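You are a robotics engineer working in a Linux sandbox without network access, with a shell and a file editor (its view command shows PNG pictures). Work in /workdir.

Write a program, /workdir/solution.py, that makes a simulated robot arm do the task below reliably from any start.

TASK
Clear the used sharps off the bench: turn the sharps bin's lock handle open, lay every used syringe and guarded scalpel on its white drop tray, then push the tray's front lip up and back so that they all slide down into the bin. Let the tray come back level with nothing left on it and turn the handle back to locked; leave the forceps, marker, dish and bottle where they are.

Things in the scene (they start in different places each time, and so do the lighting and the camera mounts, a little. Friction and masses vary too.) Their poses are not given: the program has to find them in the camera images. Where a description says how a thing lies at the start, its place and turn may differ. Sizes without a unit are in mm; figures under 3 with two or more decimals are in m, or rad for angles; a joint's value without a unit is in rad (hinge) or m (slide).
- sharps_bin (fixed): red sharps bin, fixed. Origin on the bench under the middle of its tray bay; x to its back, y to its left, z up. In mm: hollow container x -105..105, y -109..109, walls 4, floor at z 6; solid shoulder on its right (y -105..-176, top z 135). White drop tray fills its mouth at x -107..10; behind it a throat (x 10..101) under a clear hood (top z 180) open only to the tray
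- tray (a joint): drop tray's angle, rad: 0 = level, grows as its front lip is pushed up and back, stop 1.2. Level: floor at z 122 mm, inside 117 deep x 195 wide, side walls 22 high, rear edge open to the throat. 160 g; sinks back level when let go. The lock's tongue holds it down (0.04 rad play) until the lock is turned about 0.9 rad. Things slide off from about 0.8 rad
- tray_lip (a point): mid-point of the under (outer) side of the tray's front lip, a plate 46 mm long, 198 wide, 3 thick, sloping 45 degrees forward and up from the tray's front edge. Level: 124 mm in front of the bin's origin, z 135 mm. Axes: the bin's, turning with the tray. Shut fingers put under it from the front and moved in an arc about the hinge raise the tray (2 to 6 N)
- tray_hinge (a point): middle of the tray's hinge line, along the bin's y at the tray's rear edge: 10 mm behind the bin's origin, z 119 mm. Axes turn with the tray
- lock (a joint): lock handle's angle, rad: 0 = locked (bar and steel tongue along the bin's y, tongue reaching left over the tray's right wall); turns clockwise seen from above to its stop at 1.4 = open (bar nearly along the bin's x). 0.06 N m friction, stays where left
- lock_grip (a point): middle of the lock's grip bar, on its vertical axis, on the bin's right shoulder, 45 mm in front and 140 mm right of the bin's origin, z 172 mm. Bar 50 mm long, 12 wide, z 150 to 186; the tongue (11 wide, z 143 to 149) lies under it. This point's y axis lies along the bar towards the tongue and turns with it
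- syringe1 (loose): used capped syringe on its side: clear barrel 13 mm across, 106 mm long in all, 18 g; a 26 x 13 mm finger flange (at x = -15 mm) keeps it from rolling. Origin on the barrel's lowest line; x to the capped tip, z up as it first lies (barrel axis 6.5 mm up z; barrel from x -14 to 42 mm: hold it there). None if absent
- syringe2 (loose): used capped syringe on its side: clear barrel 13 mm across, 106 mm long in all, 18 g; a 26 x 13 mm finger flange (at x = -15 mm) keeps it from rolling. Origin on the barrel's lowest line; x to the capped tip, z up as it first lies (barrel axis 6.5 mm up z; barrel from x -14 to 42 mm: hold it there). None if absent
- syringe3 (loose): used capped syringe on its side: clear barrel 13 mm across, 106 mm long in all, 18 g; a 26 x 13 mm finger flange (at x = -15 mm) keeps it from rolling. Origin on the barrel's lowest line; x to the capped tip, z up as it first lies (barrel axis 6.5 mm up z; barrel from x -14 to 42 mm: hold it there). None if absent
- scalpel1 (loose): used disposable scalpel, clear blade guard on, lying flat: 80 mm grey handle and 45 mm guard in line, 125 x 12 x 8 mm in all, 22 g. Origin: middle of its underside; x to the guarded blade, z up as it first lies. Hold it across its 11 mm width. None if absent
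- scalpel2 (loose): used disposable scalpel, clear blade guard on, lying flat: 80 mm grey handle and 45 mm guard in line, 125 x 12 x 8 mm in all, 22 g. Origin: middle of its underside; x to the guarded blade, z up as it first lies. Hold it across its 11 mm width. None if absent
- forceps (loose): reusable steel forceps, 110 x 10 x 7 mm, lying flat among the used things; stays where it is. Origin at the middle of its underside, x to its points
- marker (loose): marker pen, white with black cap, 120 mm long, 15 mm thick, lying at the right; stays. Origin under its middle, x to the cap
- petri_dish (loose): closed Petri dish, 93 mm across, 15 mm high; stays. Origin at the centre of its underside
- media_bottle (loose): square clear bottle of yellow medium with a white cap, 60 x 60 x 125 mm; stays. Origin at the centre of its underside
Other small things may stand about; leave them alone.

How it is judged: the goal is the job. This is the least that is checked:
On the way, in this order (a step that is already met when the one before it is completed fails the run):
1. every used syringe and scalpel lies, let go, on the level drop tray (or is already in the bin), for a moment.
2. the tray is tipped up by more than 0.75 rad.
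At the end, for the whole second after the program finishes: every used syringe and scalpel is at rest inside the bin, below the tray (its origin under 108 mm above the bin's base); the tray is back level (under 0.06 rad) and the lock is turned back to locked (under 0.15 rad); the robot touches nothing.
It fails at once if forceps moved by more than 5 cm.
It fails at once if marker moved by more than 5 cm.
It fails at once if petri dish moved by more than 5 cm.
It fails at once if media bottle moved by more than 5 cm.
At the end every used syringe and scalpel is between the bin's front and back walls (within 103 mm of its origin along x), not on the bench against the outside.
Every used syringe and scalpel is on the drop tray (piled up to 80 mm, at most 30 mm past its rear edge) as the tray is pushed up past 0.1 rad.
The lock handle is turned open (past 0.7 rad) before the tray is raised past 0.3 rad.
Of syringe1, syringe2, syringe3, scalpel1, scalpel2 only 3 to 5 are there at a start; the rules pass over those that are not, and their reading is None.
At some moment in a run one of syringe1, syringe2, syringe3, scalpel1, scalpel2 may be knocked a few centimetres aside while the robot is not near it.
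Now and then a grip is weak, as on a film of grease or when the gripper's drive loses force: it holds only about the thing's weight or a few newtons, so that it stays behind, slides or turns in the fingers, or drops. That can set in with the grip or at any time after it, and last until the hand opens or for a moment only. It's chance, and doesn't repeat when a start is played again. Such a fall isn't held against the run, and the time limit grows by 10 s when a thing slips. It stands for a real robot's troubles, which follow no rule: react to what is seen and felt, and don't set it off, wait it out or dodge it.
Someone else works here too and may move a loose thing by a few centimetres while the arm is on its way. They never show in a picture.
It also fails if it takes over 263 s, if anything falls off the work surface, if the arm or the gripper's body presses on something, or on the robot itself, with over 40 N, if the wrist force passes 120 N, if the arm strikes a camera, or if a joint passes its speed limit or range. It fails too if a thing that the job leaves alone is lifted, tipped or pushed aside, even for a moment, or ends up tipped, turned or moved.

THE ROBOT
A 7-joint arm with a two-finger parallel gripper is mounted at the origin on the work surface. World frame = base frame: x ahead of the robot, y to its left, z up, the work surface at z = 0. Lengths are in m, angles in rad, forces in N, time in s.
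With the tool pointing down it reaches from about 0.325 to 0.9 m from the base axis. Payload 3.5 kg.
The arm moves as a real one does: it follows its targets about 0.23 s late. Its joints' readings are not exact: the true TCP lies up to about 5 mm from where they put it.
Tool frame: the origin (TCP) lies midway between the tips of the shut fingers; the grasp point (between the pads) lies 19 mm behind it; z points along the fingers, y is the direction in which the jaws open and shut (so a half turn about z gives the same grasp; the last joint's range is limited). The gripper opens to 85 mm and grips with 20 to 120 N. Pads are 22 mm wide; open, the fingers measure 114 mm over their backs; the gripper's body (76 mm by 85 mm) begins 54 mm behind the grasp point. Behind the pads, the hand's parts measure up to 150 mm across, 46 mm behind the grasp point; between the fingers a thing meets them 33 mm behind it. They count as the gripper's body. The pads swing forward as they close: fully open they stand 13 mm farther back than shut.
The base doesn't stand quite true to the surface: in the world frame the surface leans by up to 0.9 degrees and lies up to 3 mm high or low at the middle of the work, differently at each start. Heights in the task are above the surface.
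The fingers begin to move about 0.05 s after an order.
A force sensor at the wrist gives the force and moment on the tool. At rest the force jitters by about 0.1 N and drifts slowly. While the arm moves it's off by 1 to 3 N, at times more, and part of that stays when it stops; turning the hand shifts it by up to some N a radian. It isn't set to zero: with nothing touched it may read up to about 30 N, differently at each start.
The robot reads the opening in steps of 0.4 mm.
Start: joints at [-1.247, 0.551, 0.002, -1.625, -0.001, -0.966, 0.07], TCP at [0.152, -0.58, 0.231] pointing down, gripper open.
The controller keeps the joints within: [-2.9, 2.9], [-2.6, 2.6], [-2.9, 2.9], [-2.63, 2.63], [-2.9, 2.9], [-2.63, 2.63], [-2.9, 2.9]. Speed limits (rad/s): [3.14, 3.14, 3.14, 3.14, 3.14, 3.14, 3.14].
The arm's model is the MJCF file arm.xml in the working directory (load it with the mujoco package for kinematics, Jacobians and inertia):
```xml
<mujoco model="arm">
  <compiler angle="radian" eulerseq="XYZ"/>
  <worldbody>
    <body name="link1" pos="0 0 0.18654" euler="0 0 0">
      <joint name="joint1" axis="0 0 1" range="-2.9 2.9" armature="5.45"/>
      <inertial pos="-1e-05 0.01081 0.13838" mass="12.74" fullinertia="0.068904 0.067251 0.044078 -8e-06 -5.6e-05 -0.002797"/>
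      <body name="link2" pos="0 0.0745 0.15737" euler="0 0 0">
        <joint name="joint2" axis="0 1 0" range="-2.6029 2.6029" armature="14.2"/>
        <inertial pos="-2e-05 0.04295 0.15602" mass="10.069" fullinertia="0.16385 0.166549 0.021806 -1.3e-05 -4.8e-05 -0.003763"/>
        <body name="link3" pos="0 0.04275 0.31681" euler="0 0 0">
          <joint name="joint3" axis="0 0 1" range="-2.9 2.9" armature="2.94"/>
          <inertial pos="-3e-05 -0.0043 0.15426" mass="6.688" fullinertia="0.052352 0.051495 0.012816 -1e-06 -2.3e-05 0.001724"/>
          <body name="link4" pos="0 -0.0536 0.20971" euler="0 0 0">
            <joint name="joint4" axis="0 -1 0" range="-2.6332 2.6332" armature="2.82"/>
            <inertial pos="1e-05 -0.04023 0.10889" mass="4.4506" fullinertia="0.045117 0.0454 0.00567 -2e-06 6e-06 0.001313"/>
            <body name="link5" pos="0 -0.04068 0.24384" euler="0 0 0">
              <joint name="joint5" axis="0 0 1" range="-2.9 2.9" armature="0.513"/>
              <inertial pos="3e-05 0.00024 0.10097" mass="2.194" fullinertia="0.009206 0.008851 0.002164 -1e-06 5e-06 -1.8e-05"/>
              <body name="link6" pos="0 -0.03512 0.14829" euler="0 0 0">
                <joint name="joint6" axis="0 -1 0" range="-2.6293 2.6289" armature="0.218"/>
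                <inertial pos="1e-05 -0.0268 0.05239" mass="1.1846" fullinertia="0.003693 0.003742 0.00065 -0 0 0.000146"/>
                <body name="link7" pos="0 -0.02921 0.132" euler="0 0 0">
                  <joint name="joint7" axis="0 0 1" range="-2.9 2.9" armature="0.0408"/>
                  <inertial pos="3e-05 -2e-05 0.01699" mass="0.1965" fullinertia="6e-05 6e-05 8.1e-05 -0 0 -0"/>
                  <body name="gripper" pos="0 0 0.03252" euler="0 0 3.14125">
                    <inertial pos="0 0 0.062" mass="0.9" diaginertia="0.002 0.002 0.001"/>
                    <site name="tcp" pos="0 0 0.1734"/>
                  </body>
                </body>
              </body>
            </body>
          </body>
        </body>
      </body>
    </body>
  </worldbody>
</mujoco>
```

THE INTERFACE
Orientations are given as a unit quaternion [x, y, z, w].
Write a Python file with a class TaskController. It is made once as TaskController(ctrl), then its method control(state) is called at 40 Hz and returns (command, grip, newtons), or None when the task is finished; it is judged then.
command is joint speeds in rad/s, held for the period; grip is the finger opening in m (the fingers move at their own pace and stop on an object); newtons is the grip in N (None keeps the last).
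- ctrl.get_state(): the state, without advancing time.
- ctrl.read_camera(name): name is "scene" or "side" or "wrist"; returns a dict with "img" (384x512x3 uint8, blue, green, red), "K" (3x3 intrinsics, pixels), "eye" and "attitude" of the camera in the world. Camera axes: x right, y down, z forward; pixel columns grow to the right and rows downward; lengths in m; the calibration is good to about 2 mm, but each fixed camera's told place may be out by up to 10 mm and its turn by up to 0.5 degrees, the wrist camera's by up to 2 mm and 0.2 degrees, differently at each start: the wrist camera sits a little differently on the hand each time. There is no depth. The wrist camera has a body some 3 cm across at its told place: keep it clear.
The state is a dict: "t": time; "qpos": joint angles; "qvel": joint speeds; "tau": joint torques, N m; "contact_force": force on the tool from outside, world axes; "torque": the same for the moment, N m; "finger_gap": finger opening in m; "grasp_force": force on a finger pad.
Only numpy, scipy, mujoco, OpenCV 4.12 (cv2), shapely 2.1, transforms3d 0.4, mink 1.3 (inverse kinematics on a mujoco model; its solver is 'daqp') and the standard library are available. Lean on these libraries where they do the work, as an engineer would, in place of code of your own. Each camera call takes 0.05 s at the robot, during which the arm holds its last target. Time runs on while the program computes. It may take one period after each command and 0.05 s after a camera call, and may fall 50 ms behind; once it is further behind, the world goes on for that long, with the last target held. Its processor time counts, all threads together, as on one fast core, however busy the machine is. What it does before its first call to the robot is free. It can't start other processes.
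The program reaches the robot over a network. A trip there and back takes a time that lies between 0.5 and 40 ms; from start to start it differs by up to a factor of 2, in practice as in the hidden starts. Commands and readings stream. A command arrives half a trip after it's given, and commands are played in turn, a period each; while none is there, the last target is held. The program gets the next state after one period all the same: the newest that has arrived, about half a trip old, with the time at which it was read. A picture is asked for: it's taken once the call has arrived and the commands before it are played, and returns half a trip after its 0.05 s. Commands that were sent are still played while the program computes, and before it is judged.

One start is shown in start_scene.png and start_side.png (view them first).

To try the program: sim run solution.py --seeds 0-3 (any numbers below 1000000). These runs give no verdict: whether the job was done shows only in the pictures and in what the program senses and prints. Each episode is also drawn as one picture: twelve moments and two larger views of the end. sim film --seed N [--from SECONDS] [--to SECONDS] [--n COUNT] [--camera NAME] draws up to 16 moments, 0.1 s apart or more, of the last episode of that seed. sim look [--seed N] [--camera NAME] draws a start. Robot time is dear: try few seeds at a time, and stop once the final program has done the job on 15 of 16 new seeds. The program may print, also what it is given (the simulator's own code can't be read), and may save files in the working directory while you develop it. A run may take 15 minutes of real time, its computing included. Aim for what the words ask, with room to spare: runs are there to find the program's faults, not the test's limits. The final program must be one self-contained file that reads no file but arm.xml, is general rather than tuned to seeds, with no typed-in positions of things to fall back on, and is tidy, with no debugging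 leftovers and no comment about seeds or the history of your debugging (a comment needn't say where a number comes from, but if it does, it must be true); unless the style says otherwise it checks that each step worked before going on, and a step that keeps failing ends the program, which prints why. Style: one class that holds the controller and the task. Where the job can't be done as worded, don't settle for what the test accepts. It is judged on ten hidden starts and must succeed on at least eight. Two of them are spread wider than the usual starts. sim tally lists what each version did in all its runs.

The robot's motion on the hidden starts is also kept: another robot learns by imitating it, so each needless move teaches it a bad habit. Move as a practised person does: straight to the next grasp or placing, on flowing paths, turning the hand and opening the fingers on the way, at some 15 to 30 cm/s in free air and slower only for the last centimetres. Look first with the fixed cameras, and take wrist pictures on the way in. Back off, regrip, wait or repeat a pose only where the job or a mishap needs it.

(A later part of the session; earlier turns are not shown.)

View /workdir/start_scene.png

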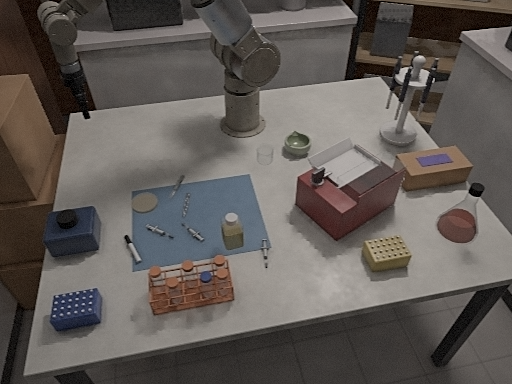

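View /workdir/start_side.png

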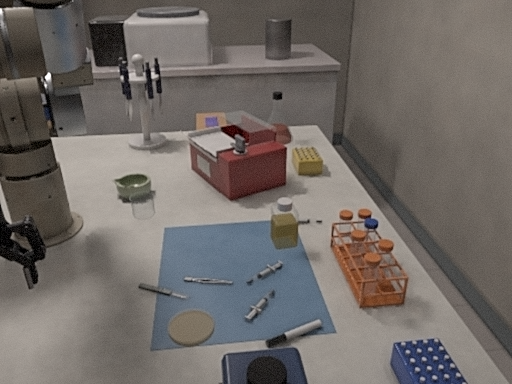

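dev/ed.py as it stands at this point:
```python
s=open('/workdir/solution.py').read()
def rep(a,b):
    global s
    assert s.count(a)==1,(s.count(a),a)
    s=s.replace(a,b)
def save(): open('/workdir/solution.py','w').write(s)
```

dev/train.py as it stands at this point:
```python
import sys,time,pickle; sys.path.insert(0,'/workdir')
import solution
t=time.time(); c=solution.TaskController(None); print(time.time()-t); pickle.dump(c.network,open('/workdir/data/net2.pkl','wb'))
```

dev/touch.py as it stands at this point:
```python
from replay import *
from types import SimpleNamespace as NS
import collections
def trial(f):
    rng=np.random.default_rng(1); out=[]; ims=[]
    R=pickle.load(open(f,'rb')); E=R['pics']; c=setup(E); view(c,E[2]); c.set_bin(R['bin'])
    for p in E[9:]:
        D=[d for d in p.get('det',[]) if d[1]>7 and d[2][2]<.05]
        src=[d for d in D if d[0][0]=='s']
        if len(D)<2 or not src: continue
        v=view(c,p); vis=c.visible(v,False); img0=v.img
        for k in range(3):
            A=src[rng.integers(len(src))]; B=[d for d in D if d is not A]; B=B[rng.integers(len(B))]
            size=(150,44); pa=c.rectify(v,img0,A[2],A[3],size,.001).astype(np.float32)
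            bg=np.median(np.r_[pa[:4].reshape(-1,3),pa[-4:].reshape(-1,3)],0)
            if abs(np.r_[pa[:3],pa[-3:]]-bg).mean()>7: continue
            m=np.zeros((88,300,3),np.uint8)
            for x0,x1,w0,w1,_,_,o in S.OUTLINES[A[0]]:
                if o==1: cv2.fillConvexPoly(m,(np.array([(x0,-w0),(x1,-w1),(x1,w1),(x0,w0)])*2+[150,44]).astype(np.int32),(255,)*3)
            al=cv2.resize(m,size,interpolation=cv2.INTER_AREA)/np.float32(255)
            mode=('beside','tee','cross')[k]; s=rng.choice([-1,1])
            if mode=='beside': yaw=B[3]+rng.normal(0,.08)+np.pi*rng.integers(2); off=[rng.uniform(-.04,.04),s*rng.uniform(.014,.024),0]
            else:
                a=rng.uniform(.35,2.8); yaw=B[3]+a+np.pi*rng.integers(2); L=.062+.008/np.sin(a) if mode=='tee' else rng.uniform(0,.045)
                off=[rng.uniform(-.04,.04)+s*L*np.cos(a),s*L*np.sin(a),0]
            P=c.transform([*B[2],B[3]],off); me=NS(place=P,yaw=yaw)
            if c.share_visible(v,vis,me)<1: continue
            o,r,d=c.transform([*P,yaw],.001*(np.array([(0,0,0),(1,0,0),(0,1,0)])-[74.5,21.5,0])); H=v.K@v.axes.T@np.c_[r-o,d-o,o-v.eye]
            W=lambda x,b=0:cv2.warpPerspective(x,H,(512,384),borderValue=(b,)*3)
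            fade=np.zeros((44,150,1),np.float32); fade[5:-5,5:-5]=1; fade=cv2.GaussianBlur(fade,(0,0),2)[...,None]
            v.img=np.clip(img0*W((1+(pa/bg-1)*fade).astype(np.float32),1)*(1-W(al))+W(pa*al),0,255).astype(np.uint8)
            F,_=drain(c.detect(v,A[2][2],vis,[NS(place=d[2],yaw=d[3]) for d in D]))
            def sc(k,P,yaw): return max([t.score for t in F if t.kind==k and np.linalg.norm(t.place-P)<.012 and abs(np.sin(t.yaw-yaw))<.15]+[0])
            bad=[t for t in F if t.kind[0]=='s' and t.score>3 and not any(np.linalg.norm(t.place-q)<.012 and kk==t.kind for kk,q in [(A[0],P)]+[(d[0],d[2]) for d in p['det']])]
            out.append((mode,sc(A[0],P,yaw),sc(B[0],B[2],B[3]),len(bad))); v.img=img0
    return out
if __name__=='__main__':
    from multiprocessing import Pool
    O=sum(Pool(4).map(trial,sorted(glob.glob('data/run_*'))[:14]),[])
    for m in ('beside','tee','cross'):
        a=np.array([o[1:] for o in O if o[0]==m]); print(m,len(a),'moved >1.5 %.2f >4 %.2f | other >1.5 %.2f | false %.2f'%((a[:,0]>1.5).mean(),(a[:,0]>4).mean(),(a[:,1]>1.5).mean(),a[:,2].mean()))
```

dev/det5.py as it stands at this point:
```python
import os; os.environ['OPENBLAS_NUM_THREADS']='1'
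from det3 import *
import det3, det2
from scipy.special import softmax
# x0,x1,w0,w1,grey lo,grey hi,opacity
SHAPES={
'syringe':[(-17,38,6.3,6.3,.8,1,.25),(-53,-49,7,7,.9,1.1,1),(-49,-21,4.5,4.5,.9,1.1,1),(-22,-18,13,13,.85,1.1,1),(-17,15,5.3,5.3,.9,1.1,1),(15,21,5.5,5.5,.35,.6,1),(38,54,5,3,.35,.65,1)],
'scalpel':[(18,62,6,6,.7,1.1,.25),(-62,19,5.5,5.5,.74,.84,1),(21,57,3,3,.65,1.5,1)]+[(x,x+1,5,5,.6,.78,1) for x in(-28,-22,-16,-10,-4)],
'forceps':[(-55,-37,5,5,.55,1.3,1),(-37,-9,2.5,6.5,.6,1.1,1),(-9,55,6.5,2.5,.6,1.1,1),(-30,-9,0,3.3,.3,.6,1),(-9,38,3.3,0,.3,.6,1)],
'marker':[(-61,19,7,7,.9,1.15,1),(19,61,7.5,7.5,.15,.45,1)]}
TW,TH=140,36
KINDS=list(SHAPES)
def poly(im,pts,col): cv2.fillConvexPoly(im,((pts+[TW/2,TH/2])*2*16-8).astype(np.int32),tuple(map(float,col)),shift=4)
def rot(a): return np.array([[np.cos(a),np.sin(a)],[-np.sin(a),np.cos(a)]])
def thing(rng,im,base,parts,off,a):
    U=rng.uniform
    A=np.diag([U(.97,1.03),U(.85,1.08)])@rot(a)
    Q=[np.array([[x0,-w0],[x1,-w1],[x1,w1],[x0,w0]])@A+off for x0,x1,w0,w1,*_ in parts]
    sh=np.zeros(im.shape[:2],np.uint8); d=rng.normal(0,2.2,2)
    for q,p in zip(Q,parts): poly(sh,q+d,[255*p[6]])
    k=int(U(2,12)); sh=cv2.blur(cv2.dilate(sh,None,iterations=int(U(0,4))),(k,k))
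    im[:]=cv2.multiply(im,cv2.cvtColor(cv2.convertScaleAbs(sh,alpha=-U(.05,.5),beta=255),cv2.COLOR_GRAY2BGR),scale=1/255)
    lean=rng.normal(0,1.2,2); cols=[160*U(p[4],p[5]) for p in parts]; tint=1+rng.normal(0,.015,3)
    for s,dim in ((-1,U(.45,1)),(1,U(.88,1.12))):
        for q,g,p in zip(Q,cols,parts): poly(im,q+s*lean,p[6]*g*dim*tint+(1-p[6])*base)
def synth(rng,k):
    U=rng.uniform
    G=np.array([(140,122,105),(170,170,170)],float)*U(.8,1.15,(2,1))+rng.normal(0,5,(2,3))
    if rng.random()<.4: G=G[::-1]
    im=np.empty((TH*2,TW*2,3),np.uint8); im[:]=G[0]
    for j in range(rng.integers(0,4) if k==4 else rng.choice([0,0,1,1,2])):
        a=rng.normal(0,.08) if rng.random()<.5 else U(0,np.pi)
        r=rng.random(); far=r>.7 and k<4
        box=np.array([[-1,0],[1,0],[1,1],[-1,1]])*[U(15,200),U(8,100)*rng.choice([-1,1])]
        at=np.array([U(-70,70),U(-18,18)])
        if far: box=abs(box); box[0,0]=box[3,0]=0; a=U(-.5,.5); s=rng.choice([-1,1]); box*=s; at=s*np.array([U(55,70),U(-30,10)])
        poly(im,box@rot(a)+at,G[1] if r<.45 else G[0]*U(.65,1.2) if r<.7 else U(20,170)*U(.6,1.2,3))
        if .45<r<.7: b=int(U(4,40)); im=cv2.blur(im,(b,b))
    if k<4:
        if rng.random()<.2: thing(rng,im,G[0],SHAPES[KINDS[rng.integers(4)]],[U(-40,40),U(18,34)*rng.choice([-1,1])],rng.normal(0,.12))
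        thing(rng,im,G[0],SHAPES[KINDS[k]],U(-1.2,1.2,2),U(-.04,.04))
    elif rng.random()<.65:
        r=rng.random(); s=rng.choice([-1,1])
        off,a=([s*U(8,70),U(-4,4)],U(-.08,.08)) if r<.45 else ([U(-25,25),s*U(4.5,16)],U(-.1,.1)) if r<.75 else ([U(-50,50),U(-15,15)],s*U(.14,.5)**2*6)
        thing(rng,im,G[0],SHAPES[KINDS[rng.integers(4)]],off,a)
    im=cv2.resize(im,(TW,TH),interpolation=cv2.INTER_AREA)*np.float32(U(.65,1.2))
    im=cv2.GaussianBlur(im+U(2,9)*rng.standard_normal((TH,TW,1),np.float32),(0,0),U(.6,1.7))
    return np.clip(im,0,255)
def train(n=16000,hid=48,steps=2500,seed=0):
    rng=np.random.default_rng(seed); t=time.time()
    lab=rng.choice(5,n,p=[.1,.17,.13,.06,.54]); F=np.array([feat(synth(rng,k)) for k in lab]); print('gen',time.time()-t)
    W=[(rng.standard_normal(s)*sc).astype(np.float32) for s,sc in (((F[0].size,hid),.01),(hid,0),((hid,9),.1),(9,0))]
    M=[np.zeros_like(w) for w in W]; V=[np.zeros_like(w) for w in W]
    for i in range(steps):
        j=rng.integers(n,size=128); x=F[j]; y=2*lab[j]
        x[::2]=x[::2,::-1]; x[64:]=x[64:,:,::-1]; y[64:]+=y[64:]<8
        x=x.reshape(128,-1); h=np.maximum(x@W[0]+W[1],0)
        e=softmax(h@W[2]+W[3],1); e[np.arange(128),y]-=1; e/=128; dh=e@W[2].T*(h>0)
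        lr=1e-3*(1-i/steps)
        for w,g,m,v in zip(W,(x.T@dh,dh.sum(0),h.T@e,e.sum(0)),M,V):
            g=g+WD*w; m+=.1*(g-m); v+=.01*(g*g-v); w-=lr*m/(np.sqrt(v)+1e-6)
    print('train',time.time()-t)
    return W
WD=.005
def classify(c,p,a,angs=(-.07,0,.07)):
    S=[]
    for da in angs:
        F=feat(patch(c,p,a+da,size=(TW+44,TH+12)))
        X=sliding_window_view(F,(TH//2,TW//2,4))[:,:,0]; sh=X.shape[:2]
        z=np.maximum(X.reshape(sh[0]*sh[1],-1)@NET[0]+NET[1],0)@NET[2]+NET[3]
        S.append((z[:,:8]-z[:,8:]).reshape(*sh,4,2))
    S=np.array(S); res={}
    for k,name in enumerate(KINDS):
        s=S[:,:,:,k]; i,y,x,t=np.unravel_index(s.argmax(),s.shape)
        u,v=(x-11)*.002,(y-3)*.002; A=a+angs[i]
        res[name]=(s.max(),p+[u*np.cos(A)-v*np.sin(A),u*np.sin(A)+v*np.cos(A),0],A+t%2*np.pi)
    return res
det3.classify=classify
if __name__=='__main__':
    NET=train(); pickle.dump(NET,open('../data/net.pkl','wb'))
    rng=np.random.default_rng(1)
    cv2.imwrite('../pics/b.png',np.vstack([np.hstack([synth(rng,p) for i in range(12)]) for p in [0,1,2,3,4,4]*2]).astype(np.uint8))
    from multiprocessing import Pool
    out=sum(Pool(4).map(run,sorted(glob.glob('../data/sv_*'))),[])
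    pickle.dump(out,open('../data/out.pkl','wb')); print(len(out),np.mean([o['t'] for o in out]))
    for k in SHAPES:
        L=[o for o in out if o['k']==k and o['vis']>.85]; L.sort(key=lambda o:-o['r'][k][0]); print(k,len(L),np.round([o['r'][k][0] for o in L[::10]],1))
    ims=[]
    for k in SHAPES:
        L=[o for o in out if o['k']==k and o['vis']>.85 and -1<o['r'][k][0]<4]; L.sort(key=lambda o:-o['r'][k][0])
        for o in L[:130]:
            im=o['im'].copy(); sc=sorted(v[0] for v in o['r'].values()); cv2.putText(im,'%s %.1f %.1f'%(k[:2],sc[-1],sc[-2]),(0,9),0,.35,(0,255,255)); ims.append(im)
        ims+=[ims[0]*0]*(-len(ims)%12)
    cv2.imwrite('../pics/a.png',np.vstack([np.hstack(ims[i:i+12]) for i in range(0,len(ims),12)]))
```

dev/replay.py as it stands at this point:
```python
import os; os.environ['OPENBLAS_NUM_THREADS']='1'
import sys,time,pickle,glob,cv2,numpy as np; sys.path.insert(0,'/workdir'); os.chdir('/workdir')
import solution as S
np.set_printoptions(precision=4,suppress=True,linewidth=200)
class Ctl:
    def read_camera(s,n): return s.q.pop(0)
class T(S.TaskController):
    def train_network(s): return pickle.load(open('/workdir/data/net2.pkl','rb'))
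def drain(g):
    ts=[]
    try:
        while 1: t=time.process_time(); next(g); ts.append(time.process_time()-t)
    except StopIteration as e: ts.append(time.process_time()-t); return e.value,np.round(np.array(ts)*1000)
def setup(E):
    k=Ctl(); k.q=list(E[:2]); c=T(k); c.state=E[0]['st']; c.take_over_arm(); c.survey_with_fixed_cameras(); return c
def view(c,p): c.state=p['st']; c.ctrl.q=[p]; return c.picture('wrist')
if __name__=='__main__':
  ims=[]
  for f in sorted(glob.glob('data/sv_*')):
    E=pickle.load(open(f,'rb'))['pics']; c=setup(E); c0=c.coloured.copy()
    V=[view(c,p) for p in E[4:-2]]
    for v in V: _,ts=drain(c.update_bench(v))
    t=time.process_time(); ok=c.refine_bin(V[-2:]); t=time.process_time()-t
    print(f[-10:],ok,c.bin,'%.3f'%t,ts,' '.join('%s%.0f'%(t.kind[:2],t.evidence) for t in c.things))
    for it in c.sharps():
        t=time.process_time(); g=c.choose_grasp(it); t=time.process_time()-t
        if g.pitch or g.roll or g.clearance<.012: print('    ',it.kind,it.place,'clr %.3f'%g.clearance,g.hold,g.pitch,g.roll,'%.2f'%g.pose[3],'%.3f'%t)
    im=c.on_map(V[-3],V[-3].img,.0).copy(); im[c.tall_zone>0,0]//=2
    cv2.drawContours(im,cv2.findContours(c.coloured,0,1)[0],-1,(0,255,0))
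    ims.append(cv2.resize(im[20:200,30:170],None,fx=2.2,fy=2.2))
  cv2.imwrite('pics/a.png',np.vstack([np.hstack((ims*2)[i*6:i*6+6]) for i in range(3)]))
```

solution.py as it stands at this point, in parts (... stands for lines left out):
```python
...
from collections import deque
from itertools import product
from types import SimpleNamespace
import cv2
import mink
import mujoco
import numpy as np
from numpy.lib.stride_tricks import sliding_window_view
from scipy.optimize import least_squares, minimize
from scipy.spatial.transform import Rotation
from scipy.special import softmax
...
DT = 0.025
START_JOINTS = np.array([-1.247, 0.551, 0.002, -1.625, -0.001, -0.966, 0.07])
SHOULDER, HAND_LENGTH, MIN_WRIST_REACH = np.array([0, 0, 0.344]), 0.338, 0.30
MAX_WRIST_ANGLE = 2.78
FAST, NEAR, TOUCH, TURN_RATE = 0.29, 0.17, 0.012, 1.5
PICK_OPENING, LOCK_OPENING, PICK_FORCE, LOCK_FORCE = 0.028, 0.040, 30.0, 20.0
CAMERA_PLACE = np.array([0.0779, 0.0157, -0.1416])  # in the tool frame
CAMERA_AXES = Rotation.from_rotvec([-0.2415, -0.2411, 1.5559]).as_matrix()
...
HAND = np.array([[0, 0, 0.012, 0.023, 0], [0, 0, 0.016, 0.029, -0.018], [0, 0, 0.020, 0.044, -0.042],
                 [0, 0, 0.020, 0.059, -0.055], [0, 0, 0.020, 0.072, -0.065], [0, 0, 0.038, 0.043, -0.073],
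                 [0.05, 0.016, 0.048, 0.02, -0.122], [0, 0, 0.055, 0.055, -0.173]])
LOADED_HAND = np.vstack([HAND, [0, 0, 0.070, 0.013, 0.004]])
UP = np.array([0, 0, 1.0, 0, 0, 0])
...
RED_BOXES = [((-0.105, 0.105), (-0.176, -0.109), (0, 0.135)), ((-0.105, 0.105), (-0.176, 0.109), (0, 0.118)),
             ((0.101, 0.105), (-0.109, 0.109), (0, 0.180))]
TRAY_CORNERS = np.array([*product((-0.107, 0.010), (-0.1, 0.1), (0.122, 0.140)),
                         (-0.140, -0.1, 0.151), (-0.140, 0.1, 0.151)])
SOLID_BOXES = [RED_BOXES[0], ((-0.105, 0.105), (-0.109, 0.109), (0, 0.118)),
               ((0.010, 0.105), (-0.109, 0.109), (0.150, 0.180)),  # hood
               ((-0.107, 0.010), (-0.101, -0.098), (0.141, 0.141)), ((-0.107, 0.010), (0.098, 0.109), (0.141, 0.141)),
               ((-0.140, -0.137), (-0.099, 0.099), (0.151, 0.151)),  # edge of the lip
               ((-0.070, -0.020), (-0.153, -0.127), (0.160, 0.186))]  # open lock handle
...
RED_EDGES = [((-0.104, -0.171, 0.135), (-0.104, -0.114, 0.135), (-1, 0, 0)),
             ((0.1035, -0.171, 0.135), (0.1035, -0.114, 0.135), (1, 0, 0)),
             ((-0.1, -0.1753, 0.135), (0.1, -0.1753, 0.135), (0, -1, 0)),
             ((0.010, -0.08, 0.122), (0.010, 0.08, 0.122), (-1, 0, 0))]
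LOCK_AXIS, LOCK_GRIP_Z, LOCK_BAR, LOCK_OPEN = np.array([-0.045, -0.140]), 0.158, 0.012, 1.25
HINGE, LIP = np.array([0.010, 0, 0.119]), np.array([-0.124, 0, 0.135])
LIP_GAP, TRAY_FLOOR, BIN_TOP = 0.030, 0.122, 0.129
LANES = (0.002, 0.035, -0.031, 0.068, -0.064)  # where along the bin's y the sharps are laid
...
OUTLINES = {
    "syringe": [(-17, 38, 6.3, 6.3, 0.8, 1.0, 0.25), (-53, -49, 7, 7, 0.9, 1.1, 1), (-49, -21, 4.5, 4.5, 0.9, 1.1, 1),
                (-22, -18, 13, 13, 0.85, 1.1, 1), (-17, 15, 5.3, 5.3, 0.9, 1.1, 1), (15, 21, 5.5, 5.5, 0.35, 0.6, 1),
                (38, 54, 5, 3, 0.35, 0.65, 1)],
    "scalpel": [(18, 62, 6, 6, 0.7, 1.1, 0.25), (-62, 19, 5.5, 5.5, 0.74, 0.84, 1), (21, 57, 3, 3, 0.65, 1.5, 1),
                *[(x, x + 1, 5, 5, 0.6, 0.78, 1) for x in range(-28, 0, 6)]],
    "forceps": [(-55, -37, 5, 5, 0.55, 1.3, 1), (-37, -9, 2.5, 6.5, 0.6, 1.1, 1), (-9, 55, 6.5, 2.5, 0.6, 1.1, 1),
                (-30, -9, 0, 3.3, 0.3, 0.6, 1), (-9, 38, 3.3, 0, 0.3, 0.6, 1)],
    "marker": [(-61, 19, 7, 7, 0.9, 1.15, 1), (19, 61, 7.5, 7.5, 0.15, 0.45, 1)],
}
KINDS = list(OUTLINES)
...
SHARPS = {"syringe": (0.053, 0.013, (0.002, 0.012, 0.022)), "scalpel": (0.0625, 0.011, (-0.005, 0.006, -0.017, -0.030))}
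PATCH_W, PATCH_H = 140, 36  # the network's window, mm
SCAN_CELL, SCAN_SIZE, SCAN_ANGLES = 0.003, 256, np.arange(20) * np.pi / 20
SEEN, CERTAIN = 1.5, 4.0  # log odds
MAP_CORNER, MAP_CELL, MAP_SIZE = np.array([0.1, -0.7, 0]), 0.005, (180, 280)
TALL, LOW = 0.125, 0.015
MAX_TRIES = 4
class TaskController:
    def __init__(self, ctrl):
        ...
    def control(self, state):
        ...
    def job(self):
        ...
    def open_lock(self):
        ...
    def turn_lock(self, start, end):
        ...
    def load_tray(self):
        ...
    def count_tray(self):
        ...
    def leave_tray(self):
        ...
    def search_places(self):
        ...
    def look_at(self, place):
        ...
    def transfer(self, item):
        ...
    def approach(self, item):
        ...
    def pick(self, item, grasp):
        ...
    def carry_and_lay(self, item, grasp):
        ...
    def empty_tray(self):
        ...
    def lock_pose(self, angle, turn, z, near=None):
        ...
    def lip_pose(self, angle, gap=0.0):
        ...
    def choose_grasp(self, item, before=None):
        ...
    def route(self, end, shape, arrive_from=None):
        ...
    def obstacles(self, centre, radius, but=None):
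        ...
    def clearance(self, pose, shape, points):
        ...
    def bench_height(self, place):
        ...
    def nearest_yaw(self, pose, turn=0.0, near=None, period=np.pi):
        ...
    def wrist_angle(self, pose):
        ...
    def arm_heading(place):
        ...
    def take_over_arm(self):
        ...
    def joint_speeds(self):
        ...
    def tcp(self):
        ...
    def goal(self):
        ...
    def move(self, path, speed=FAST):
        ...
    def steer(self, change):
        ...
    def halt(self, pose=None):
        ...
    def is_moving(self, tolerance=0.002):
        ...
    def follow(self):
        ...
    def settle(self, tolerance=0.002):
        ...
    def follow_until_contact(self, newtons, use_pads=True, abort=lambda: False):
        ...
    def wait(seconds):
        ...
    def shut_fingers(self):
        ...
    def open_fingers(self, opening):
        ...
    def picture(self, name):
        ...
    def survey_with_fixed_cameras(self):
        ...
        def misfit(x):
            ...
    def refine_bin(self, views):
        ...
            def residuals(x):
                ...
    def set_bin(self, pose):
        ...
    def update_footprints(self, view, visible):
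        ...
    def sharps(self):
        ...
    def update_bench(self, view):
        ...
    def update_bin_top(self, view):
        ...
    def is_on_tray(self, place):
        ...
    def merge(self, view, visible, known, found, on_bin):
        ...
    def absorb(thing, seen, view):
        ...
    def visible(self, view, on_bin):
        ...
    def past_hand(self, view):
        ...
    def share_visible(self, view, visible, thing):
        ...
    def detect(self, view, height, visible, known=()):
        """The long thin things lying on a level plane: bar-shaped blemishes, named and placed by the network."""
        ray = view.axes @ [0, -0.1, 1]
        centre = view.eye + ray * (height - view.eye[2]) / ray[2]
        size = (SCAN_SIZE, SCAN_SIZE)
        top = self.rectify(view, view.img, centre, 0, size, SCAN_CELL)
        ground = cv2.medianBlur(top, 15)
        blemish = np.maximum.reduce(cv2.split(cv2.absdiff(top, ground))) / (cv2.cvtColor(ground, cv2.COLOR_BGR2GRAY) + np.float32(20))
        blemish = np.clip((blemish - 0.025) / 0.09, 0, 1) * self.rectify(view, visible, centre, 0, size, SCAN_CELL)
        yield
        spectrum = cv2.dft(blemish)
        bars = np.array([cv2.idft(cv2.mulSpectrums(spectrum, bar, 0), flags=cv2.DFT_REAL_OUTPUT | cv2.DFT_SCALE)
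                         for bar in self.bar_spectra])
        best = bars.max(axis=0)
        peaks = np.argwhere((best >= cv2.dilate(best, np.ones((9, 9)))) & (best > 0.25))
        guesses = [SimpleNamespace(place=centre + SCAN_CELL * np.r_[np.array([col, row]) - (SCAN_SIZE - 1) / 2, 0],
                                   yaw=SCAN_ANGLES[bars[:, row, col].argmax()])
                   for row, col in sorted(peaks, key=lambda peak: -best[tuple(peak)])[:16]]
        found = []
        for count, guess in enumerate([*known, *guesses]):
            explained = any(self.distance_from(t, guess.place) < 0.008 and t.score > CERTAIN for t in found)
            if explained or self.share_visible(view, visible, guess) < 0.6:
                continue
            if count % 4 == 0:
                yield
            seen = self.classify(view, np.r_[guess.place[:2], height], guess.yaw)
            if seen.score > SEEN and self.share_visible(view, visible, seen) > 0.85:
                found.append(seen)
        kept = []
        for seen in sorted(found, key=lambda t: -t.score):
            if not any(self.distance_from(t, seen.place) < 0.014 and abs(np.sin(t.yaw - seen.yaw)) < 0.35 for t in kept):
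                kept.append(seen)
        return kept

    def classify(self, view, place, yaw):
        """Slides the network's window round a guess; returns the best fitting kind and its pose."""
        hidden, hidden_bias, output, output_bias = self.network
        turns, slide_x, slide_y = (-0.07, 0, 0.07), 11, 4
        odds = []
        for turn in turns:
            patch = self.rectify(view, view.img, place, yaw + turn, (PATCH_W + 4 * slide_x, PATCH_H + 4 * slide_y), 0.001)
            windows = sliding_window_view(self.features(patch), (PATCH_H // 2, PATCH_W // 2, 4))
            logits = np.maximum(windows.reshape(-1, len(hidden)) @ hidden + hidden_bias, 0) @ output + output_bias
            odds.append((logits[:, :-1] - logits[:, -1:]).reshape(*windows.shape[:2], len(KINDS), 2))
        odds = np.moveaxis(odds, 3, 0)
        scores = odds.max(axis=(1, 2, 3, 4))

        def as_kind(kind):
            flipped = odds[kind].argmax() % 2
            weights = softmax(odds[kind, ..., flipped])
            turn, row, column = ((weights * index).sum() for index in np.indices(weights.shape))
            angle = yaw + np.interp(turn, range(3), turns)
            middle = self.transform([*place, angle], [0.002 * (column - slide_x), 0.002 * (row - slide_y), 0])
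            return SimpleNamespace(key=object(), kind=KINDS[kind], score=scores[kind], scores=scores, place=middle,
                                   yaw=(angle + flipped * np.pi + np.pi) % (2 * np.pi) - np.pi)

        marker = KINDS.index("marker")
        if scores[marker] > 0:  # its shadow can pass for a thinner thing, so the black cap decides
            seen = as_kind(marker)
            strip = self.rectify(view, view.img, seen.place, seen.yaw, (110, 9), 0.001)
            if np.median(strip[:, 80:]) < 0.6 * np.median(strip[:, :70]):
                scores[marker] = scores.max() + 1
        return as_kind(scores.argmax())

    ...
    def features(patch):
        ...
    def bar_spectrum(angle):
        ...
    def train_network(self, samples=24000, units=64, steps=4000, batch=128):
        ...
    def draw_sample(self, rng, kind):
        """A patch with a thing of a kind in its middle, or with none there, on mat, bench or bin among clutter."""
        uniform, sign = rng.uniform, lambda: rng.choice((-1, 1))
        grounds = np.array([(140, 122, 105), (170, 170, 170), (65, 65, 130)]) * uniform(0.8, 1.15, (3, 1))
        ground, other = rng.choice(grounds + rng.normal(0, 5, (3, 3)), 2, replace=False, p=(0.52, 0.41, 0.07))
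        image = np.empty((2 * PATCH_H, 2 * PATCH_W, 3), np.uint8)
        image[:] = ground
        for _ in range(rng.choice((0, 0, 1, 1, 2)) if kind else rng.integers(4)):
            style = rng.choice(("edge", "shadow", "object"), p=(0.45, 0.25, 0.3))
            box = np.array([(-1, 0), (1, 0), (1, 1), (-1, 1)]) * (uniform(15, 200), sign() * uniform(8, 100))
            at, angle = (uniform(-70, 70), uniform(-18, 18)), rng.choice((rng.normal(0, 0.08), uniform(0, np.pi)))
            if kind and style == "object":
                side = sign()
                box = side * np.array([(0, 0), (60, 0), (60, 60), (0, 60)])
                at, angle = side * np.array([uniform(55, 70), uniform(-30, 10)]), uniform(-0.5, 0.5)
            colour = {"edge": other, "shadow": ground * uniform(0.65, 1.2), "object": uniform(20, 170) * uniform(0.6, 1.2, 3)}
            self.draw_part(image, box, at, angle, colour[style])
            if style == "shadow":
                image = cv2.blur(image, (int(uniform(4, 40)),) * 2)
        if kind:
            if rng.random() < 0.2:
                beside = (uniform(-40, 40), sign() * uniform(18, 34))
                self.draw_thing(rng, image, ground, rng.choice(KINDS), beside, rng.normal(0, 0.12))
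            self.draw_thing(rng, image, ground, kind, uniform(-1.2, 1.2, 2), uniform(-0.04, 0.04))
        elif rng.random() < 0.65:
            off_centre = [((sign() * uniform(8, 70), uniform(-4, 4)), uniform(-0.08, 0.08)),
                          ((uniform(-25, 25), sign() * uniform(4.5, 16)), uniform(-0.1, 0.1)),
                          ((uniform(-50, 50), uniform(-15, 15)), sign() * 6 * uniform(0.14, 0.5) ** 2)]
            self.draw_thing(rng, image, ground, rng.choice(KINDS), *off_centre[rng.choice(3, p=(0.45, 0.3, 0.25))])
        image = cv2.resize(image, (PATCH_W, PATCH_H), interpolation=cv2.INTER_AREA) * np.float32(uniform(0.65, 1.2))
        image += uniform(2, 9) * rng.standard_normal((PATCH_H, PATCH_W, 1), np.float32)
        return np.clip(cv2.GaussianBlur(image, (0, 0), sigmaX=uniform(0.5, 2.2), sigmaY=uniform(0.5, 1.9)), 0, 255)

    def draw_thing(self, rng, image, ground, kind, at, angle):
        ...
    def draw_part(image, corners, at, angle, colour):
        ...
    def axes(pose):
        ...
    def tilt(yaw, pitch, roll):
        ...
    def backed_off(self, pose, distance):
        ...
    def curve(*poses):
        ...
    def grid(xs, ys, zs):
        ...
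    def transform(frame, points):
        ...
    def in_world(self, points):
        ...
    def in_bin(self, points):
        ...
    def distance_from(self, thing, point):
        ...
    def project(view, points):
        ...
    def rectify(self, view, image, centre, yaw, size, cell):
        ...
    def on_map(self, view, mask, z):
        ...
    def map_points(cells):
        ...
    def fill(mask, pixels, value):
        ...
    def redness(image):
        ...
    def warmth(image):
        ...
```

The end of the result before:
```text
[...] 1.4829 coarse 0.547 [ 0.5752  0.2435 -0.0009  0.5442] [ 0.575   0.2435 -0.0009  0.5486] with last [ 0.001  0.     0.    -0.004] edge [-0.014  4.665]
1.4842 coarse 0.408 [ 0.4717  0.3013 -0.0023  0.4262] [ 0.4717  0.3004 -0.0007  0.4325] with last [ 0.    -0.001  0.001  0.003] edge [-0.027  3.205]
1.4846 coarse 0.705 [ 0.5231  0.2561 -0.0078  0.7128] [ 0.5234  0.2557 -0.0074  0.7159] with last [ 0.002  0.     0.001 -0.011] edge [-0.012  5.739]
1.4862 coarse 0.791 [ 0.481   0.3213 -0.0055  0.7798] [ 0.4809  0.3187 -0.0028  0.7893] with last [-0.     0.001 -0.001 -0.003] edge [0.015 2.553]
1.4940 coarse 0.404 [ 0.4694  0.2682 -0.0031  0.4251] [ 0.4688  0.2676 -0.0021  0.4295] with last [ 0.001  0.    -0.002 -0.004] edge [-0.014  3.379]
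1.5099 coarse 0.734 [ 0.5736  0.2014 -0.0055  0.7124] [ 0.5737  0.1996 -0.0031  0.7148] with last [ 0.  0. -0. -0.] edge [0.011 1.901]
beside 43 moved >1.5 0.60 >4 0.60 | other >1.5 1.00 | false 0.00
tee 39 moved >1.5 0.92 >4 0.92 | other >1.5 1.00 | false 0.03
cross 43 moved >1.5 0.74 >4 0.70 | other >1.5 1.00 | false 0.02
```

```bash
cd /workdir/dev; python - <<'E'
from ed import *
import ed
a=ed.s.index("        yield\n        spectrum = cv2.dft(blemish)"); b=ed.s.index("    def classify(")
ed.s=ed.s[:a]+'''        to_cells = lambda points: (points - centre)[..., :2] / SCAN_CELL + (SCAN_SIZE - 1) / 2
        found = []
        for second_scan in (False, True):  # the second is for things that touch those found in the first
            yield
            guesses = self.find_bars(blemish, centre)
            if second_scan:
                guesses = [g for g in guesses if any(self.distance_from(t, g.place) < 0.05 for t in found)][:6]
            else:
                guesses = [*known, *guesses[:16]]
            guesses = [g for g in guesses if self.share_visible(view, visible, g) > 0.6]
            for count, guess in enumerate(guesses):
                if count % 4 == 2:
                    yield
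                if any(self.overlaps(t, guess, 0.007) and t.score > CERTAIN for t in found):
                    continue
                seen = self.classify(view, np.r_[guess.place[:2], height], guess.yaw)
                if seen.score > SEEN and self.share_visible(view, visible, seen) > 0.85:
                    found.append(seen)
            for thing in found:
                outline = self.grid((-0.062, 0.062), (-0.008, 0.008), [0])
                self.fill(blemish, to_cells(self.transform([*thing.place, thing.yaw], outline)), 0)
        kept = []
        for seen in sorted(found, key=lambda t: -t.score):
            if not any(self.overlaps(t, seen, 0.016 if t.kind == "marker" else 0.010) for t in kept):
                kept.append(seen)
        return kept

    def find_bars(self, blemish, centre):
        """Rough poses of the bar-shaped patches in a scan, strongest first."""
        spectrum = cv2.dft(blemish)
        bars = np.array([cv2.idft(cv2.mulSpectrums(spectrum, bar, 0), flags=cv2.DFT_REAL_OUTPUT | cv2.DFT_SCALE)
                         for bar in self.bar_spectra])
        best = bars.max(axis=0)
        peaks = np.argwhere((best >= cv2.dilate(best, np.ones((9, 9)))) & (best > 0.22))
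        return [SimpleNamespace(place=centre + SCAN_CELL * np.r_[np.array([column, row]) - (SCAN_SIZE - 1) / 2, 0],
                                yaw=SCAN_ANGLES[bars[:, row, column].argmax()])
                for row, column in sorted(peaks, key=lambda peak: -best[tuple(peak)])[:30]]

    def overlaps(self, thing, other, distance):
        return self.distance_from(thing, other.place) < distance and abs(np.sin(thing.yaw - other.yaw)) < 0.25

'''+ed.s[b:]
rep("cv2.medianBlur(top, 15)","cv2.medianBlur(top, 21)")
rep('''            if rng.random() < 0.2:
                beside = (uniform(-40, 40), sign() * uniform(18, 34))
                self.draw_thing(rng, image, ground, rng.choice(KINDS), beside, rng.normal(0, 0.12))
            self.draw_thing(rng, image, ground, kind, uniform(-1.2, 1.2, 2), uniform(-0.04, 0.04))
''','''            beside = ((uniform(-50, 50), sign() * uniform(13, 34)), rng.normal(0, 0.12))
            across = ((uniform(-70, 70), uniform(-60, 60)), uniform(0.4, 2.7))
            company = rng.random()
            if company < 0.32:
                self.draw_thing(rng, image, ground, rng.choice(KINDS), *(beside if company < 0.22 else across))
            self.draw_thing(rng, image, ground, kind, uniform(-1.2, 1.2, 2), uniform(-0.04, 0.04))
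''')
save()
E
python touch.py; OPENBLAS_NUM_THREADS=1 python train.py; python touch.py; cd ..; python dev/replay.py | cut -c1-170 | grep pkl
cat > dev/fp.py <<'E'
from replay import *
def one(f):
    R=pickle.load(open(f,'rb')); E=R['pics']; c=setup(E); view(c,E[2]); c.set_bin(R['bin']); o=[]; T=[]
    for p in E[2:]:
        v=view(c,p); c.things=[]; _,ts=drain(c.update_bench(v)); T.append((ts.max(),len(ts)))
        for t in c.things: o.append((t.kind,t.evidence,c.rectify(v,v.img,t.place,t.yaw,(150,40),.001),np.sort(t.votes)[-2]/t.votes.max()*t.evidence))
    return o,T
if __name__=='__main__':
    from multiprocessing import Pool
    A=Pool(4).map(one,sorted(glob.glob('data/run_*'))); O=sum((a[0] for a in A),[]); T=np.array(sum((a[1] for a in A),[])); print(len(O),np.percentile(T,[50,90,100],axis=0))
    ims=[]
    for k in S.KINDS:
        L=sorted([o for o in O if o[0]==k],key=lambda o:o[1]); print(k,len(L),np.percentile([o[1] for o in L],[5,25,50]).round(1))
        for o in L[:48 if k[0]=='s' else 24]:
            im=o[2].copy(); cv2.putText(im,'%s %.1f %.1f'%(k[:2],o[1],o[3]),(0,9),0,.35,(0,255,255)); ims.append(im)
        ims+=[ims[0]*0]*(-len(ims)%12)
    cv2.imwrite('pics/a.png',np.vstack([np.hstack(ims[i:i+12]) for i in range(0,len(ims),12)]))
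E
cd dev; python fp.py
```

View /workdir/pics/a.png

```text
beside 43 moved >1.5 0.98 >4 0.98 | other >1.5 1.00 | false 0.02
tee 39 moved >1.5 0.97 >4 0.95 | other >1.5 1.00 | false 0.00
cross 43 moved >1.5 0.93 >4 0.81 | other >1.5 1.00 | false 0.00
beside 43 moved >1.5 0.98 >4 0.98 | other >1.5 1.00 | false 0.02
tee 39 moved >1.5 0.97 >4 0.95 | other >1.5 1.00 | false 0.00
cross 43 moved >1.5 0.93 >4 0.81 | other >1.5 1.00 | false 0.00
1.4548.pkl True [0.5344 0.1878 0.0003 0.4834] 0.016 [ 9. 16. 13. 17. 17. 18. 11.] sy36 ma14 sy30 sy35 fo34 sc39
1.4568.pkl True [ 0.5666  0.2221 -0.0087  0.4079] 0.013 [ 8. 15.  8. 17. 16. 17. 10.] ma31 sy44 fo27 sc37 sy27
1.4642.pkl True [ 0.5131  0.1818 -0.0013  0.4612] 0.014 [ 9. 15. 10. 14. 18. 18. 16.] sy49 ma21 fo2 sy27 sc25 fo41 sc39 sy28
1.4668.pkl True [ 0.6433  0.1339 -0.0048  0.4068] 0.012 [ 8. 14. 13.  8. 16. 16. 12.  9.] ma23 fo25 sy27 sc22 sy10 sc24
1.4692.pkl True [0.5492 0.1832 0.001  0.4012] 0.012 [ 8. 13.  8. 15. 15. 15.  9.] fo37 sy33 ma16 sc50 ma2 sc27
1.4717.pkl True [ 0.5215  0.2977 -0.0018  0.6274] 0.013 [ 8. 14.  8. 16. 17. 13.  9.] fo36 sc46 ma15 sc27 sc2 sy35 sy54 sy28
1.4775.pkl True [ 0.5332  0.2912 -0.0023  0.5095] 0.013 [ 8. 14. 16. 16. 16.  4.  5.] fo37 sy38 sy25 ma14 sc29 sc31 sy27
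1.4793.pkl True [ 0.5794  0.2007 -0.0034  0.7397] 0.013 [ 8. 14.  8. 16. 16. 16.  5.] fo32 sy40 ma15 sc29 sc24
1.4828.pkl True [ 0.4897  0.2712 -0.0024  0.4478] 0.013 [ 8. 14.  4. 17. 16.  8. 14.  5.] ma22 fo26 sy36 sy31 sy24 sc44 sc21 fo2
1.4829.pkl True [ 0.5756  0.2439 -0.0012  0.5411] 0.013 [ 8. 14.  9. 17. 16.  8. 10.] ma33 sy36 sy30 sc39 sc44 ma6 fo24 sy30
1.4842.pkl True [ 0.4718  0.3015 -0.0024  0.4266] 0.012 [ 8. 13.  8. 16. 16. 16. 13.] sy28 fo26 ma16 sy45 sy57 sc25 sc33
1.4846.pkl True [ 0.5235  0.2564 -0.008   0.7122] 0.012 [ 8. 13.  8. 12. 16. 16.  8.  9.] sy37 sc45 sc27 ma11 sy35 fo37 sy28
1.4862.pkl True [ 0.4817  0.322  -0.006   0.7749] 0.012 [ 8.  9. 16.  4.  9.] sc27 fo13 sc51 sy33 sy28 sy45
1.4940.pkl True [ 0.4698  0.2684 -0.0028  0.423 ] 0.012 [ 8. 13.  8. 16. 16. 12. 13.] ma23 fo25 sc24 sc27 sy19
1.5004.pkl True [ 0.4916  0.3164 -0.0033  0.492 ] 0.012 [ 8. 13. 12. 15. 15. 12. 13.] sy28 ma7 sy37 sc29 sy19 fo31 sc37
1.5099.pkl True [ 0.5731  0.2014 -0.0058  0.7151] 0.012 [ 8. 14.  4. 16. 16. 16.  4.  9.] sy45 sc40 fo42 sc38 sy28
551 [[16.  6.]
 [18.  8.]
 [20.  8.]]
syringe 250 [5.1 7.2 8.6]
scalpel 167 [3.4 6.6 8.3]
forceps 103 [6.2 7.9 9.3]
marker 31 [2.2 3.5 6.8]
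Traceback (most recent call last):
  File "/workdir/dev/train.py", line 3, in <module>
    t=time.time(); c=solution.TaskController(None); print(time.time()-t); pickle.dump(c.network,open('/workdir/data/net2.pkl','wb'))
                     ~~~~~~~~~~~~~~~~~~~~~~~^^^^^^
  File "/workdir/solution.py", line 85, in __init__
    model = mujoco.MjModel.from_xml_path("arm.xml")
ValueError: ParseXML: Error opening file 'arm.xml'
```

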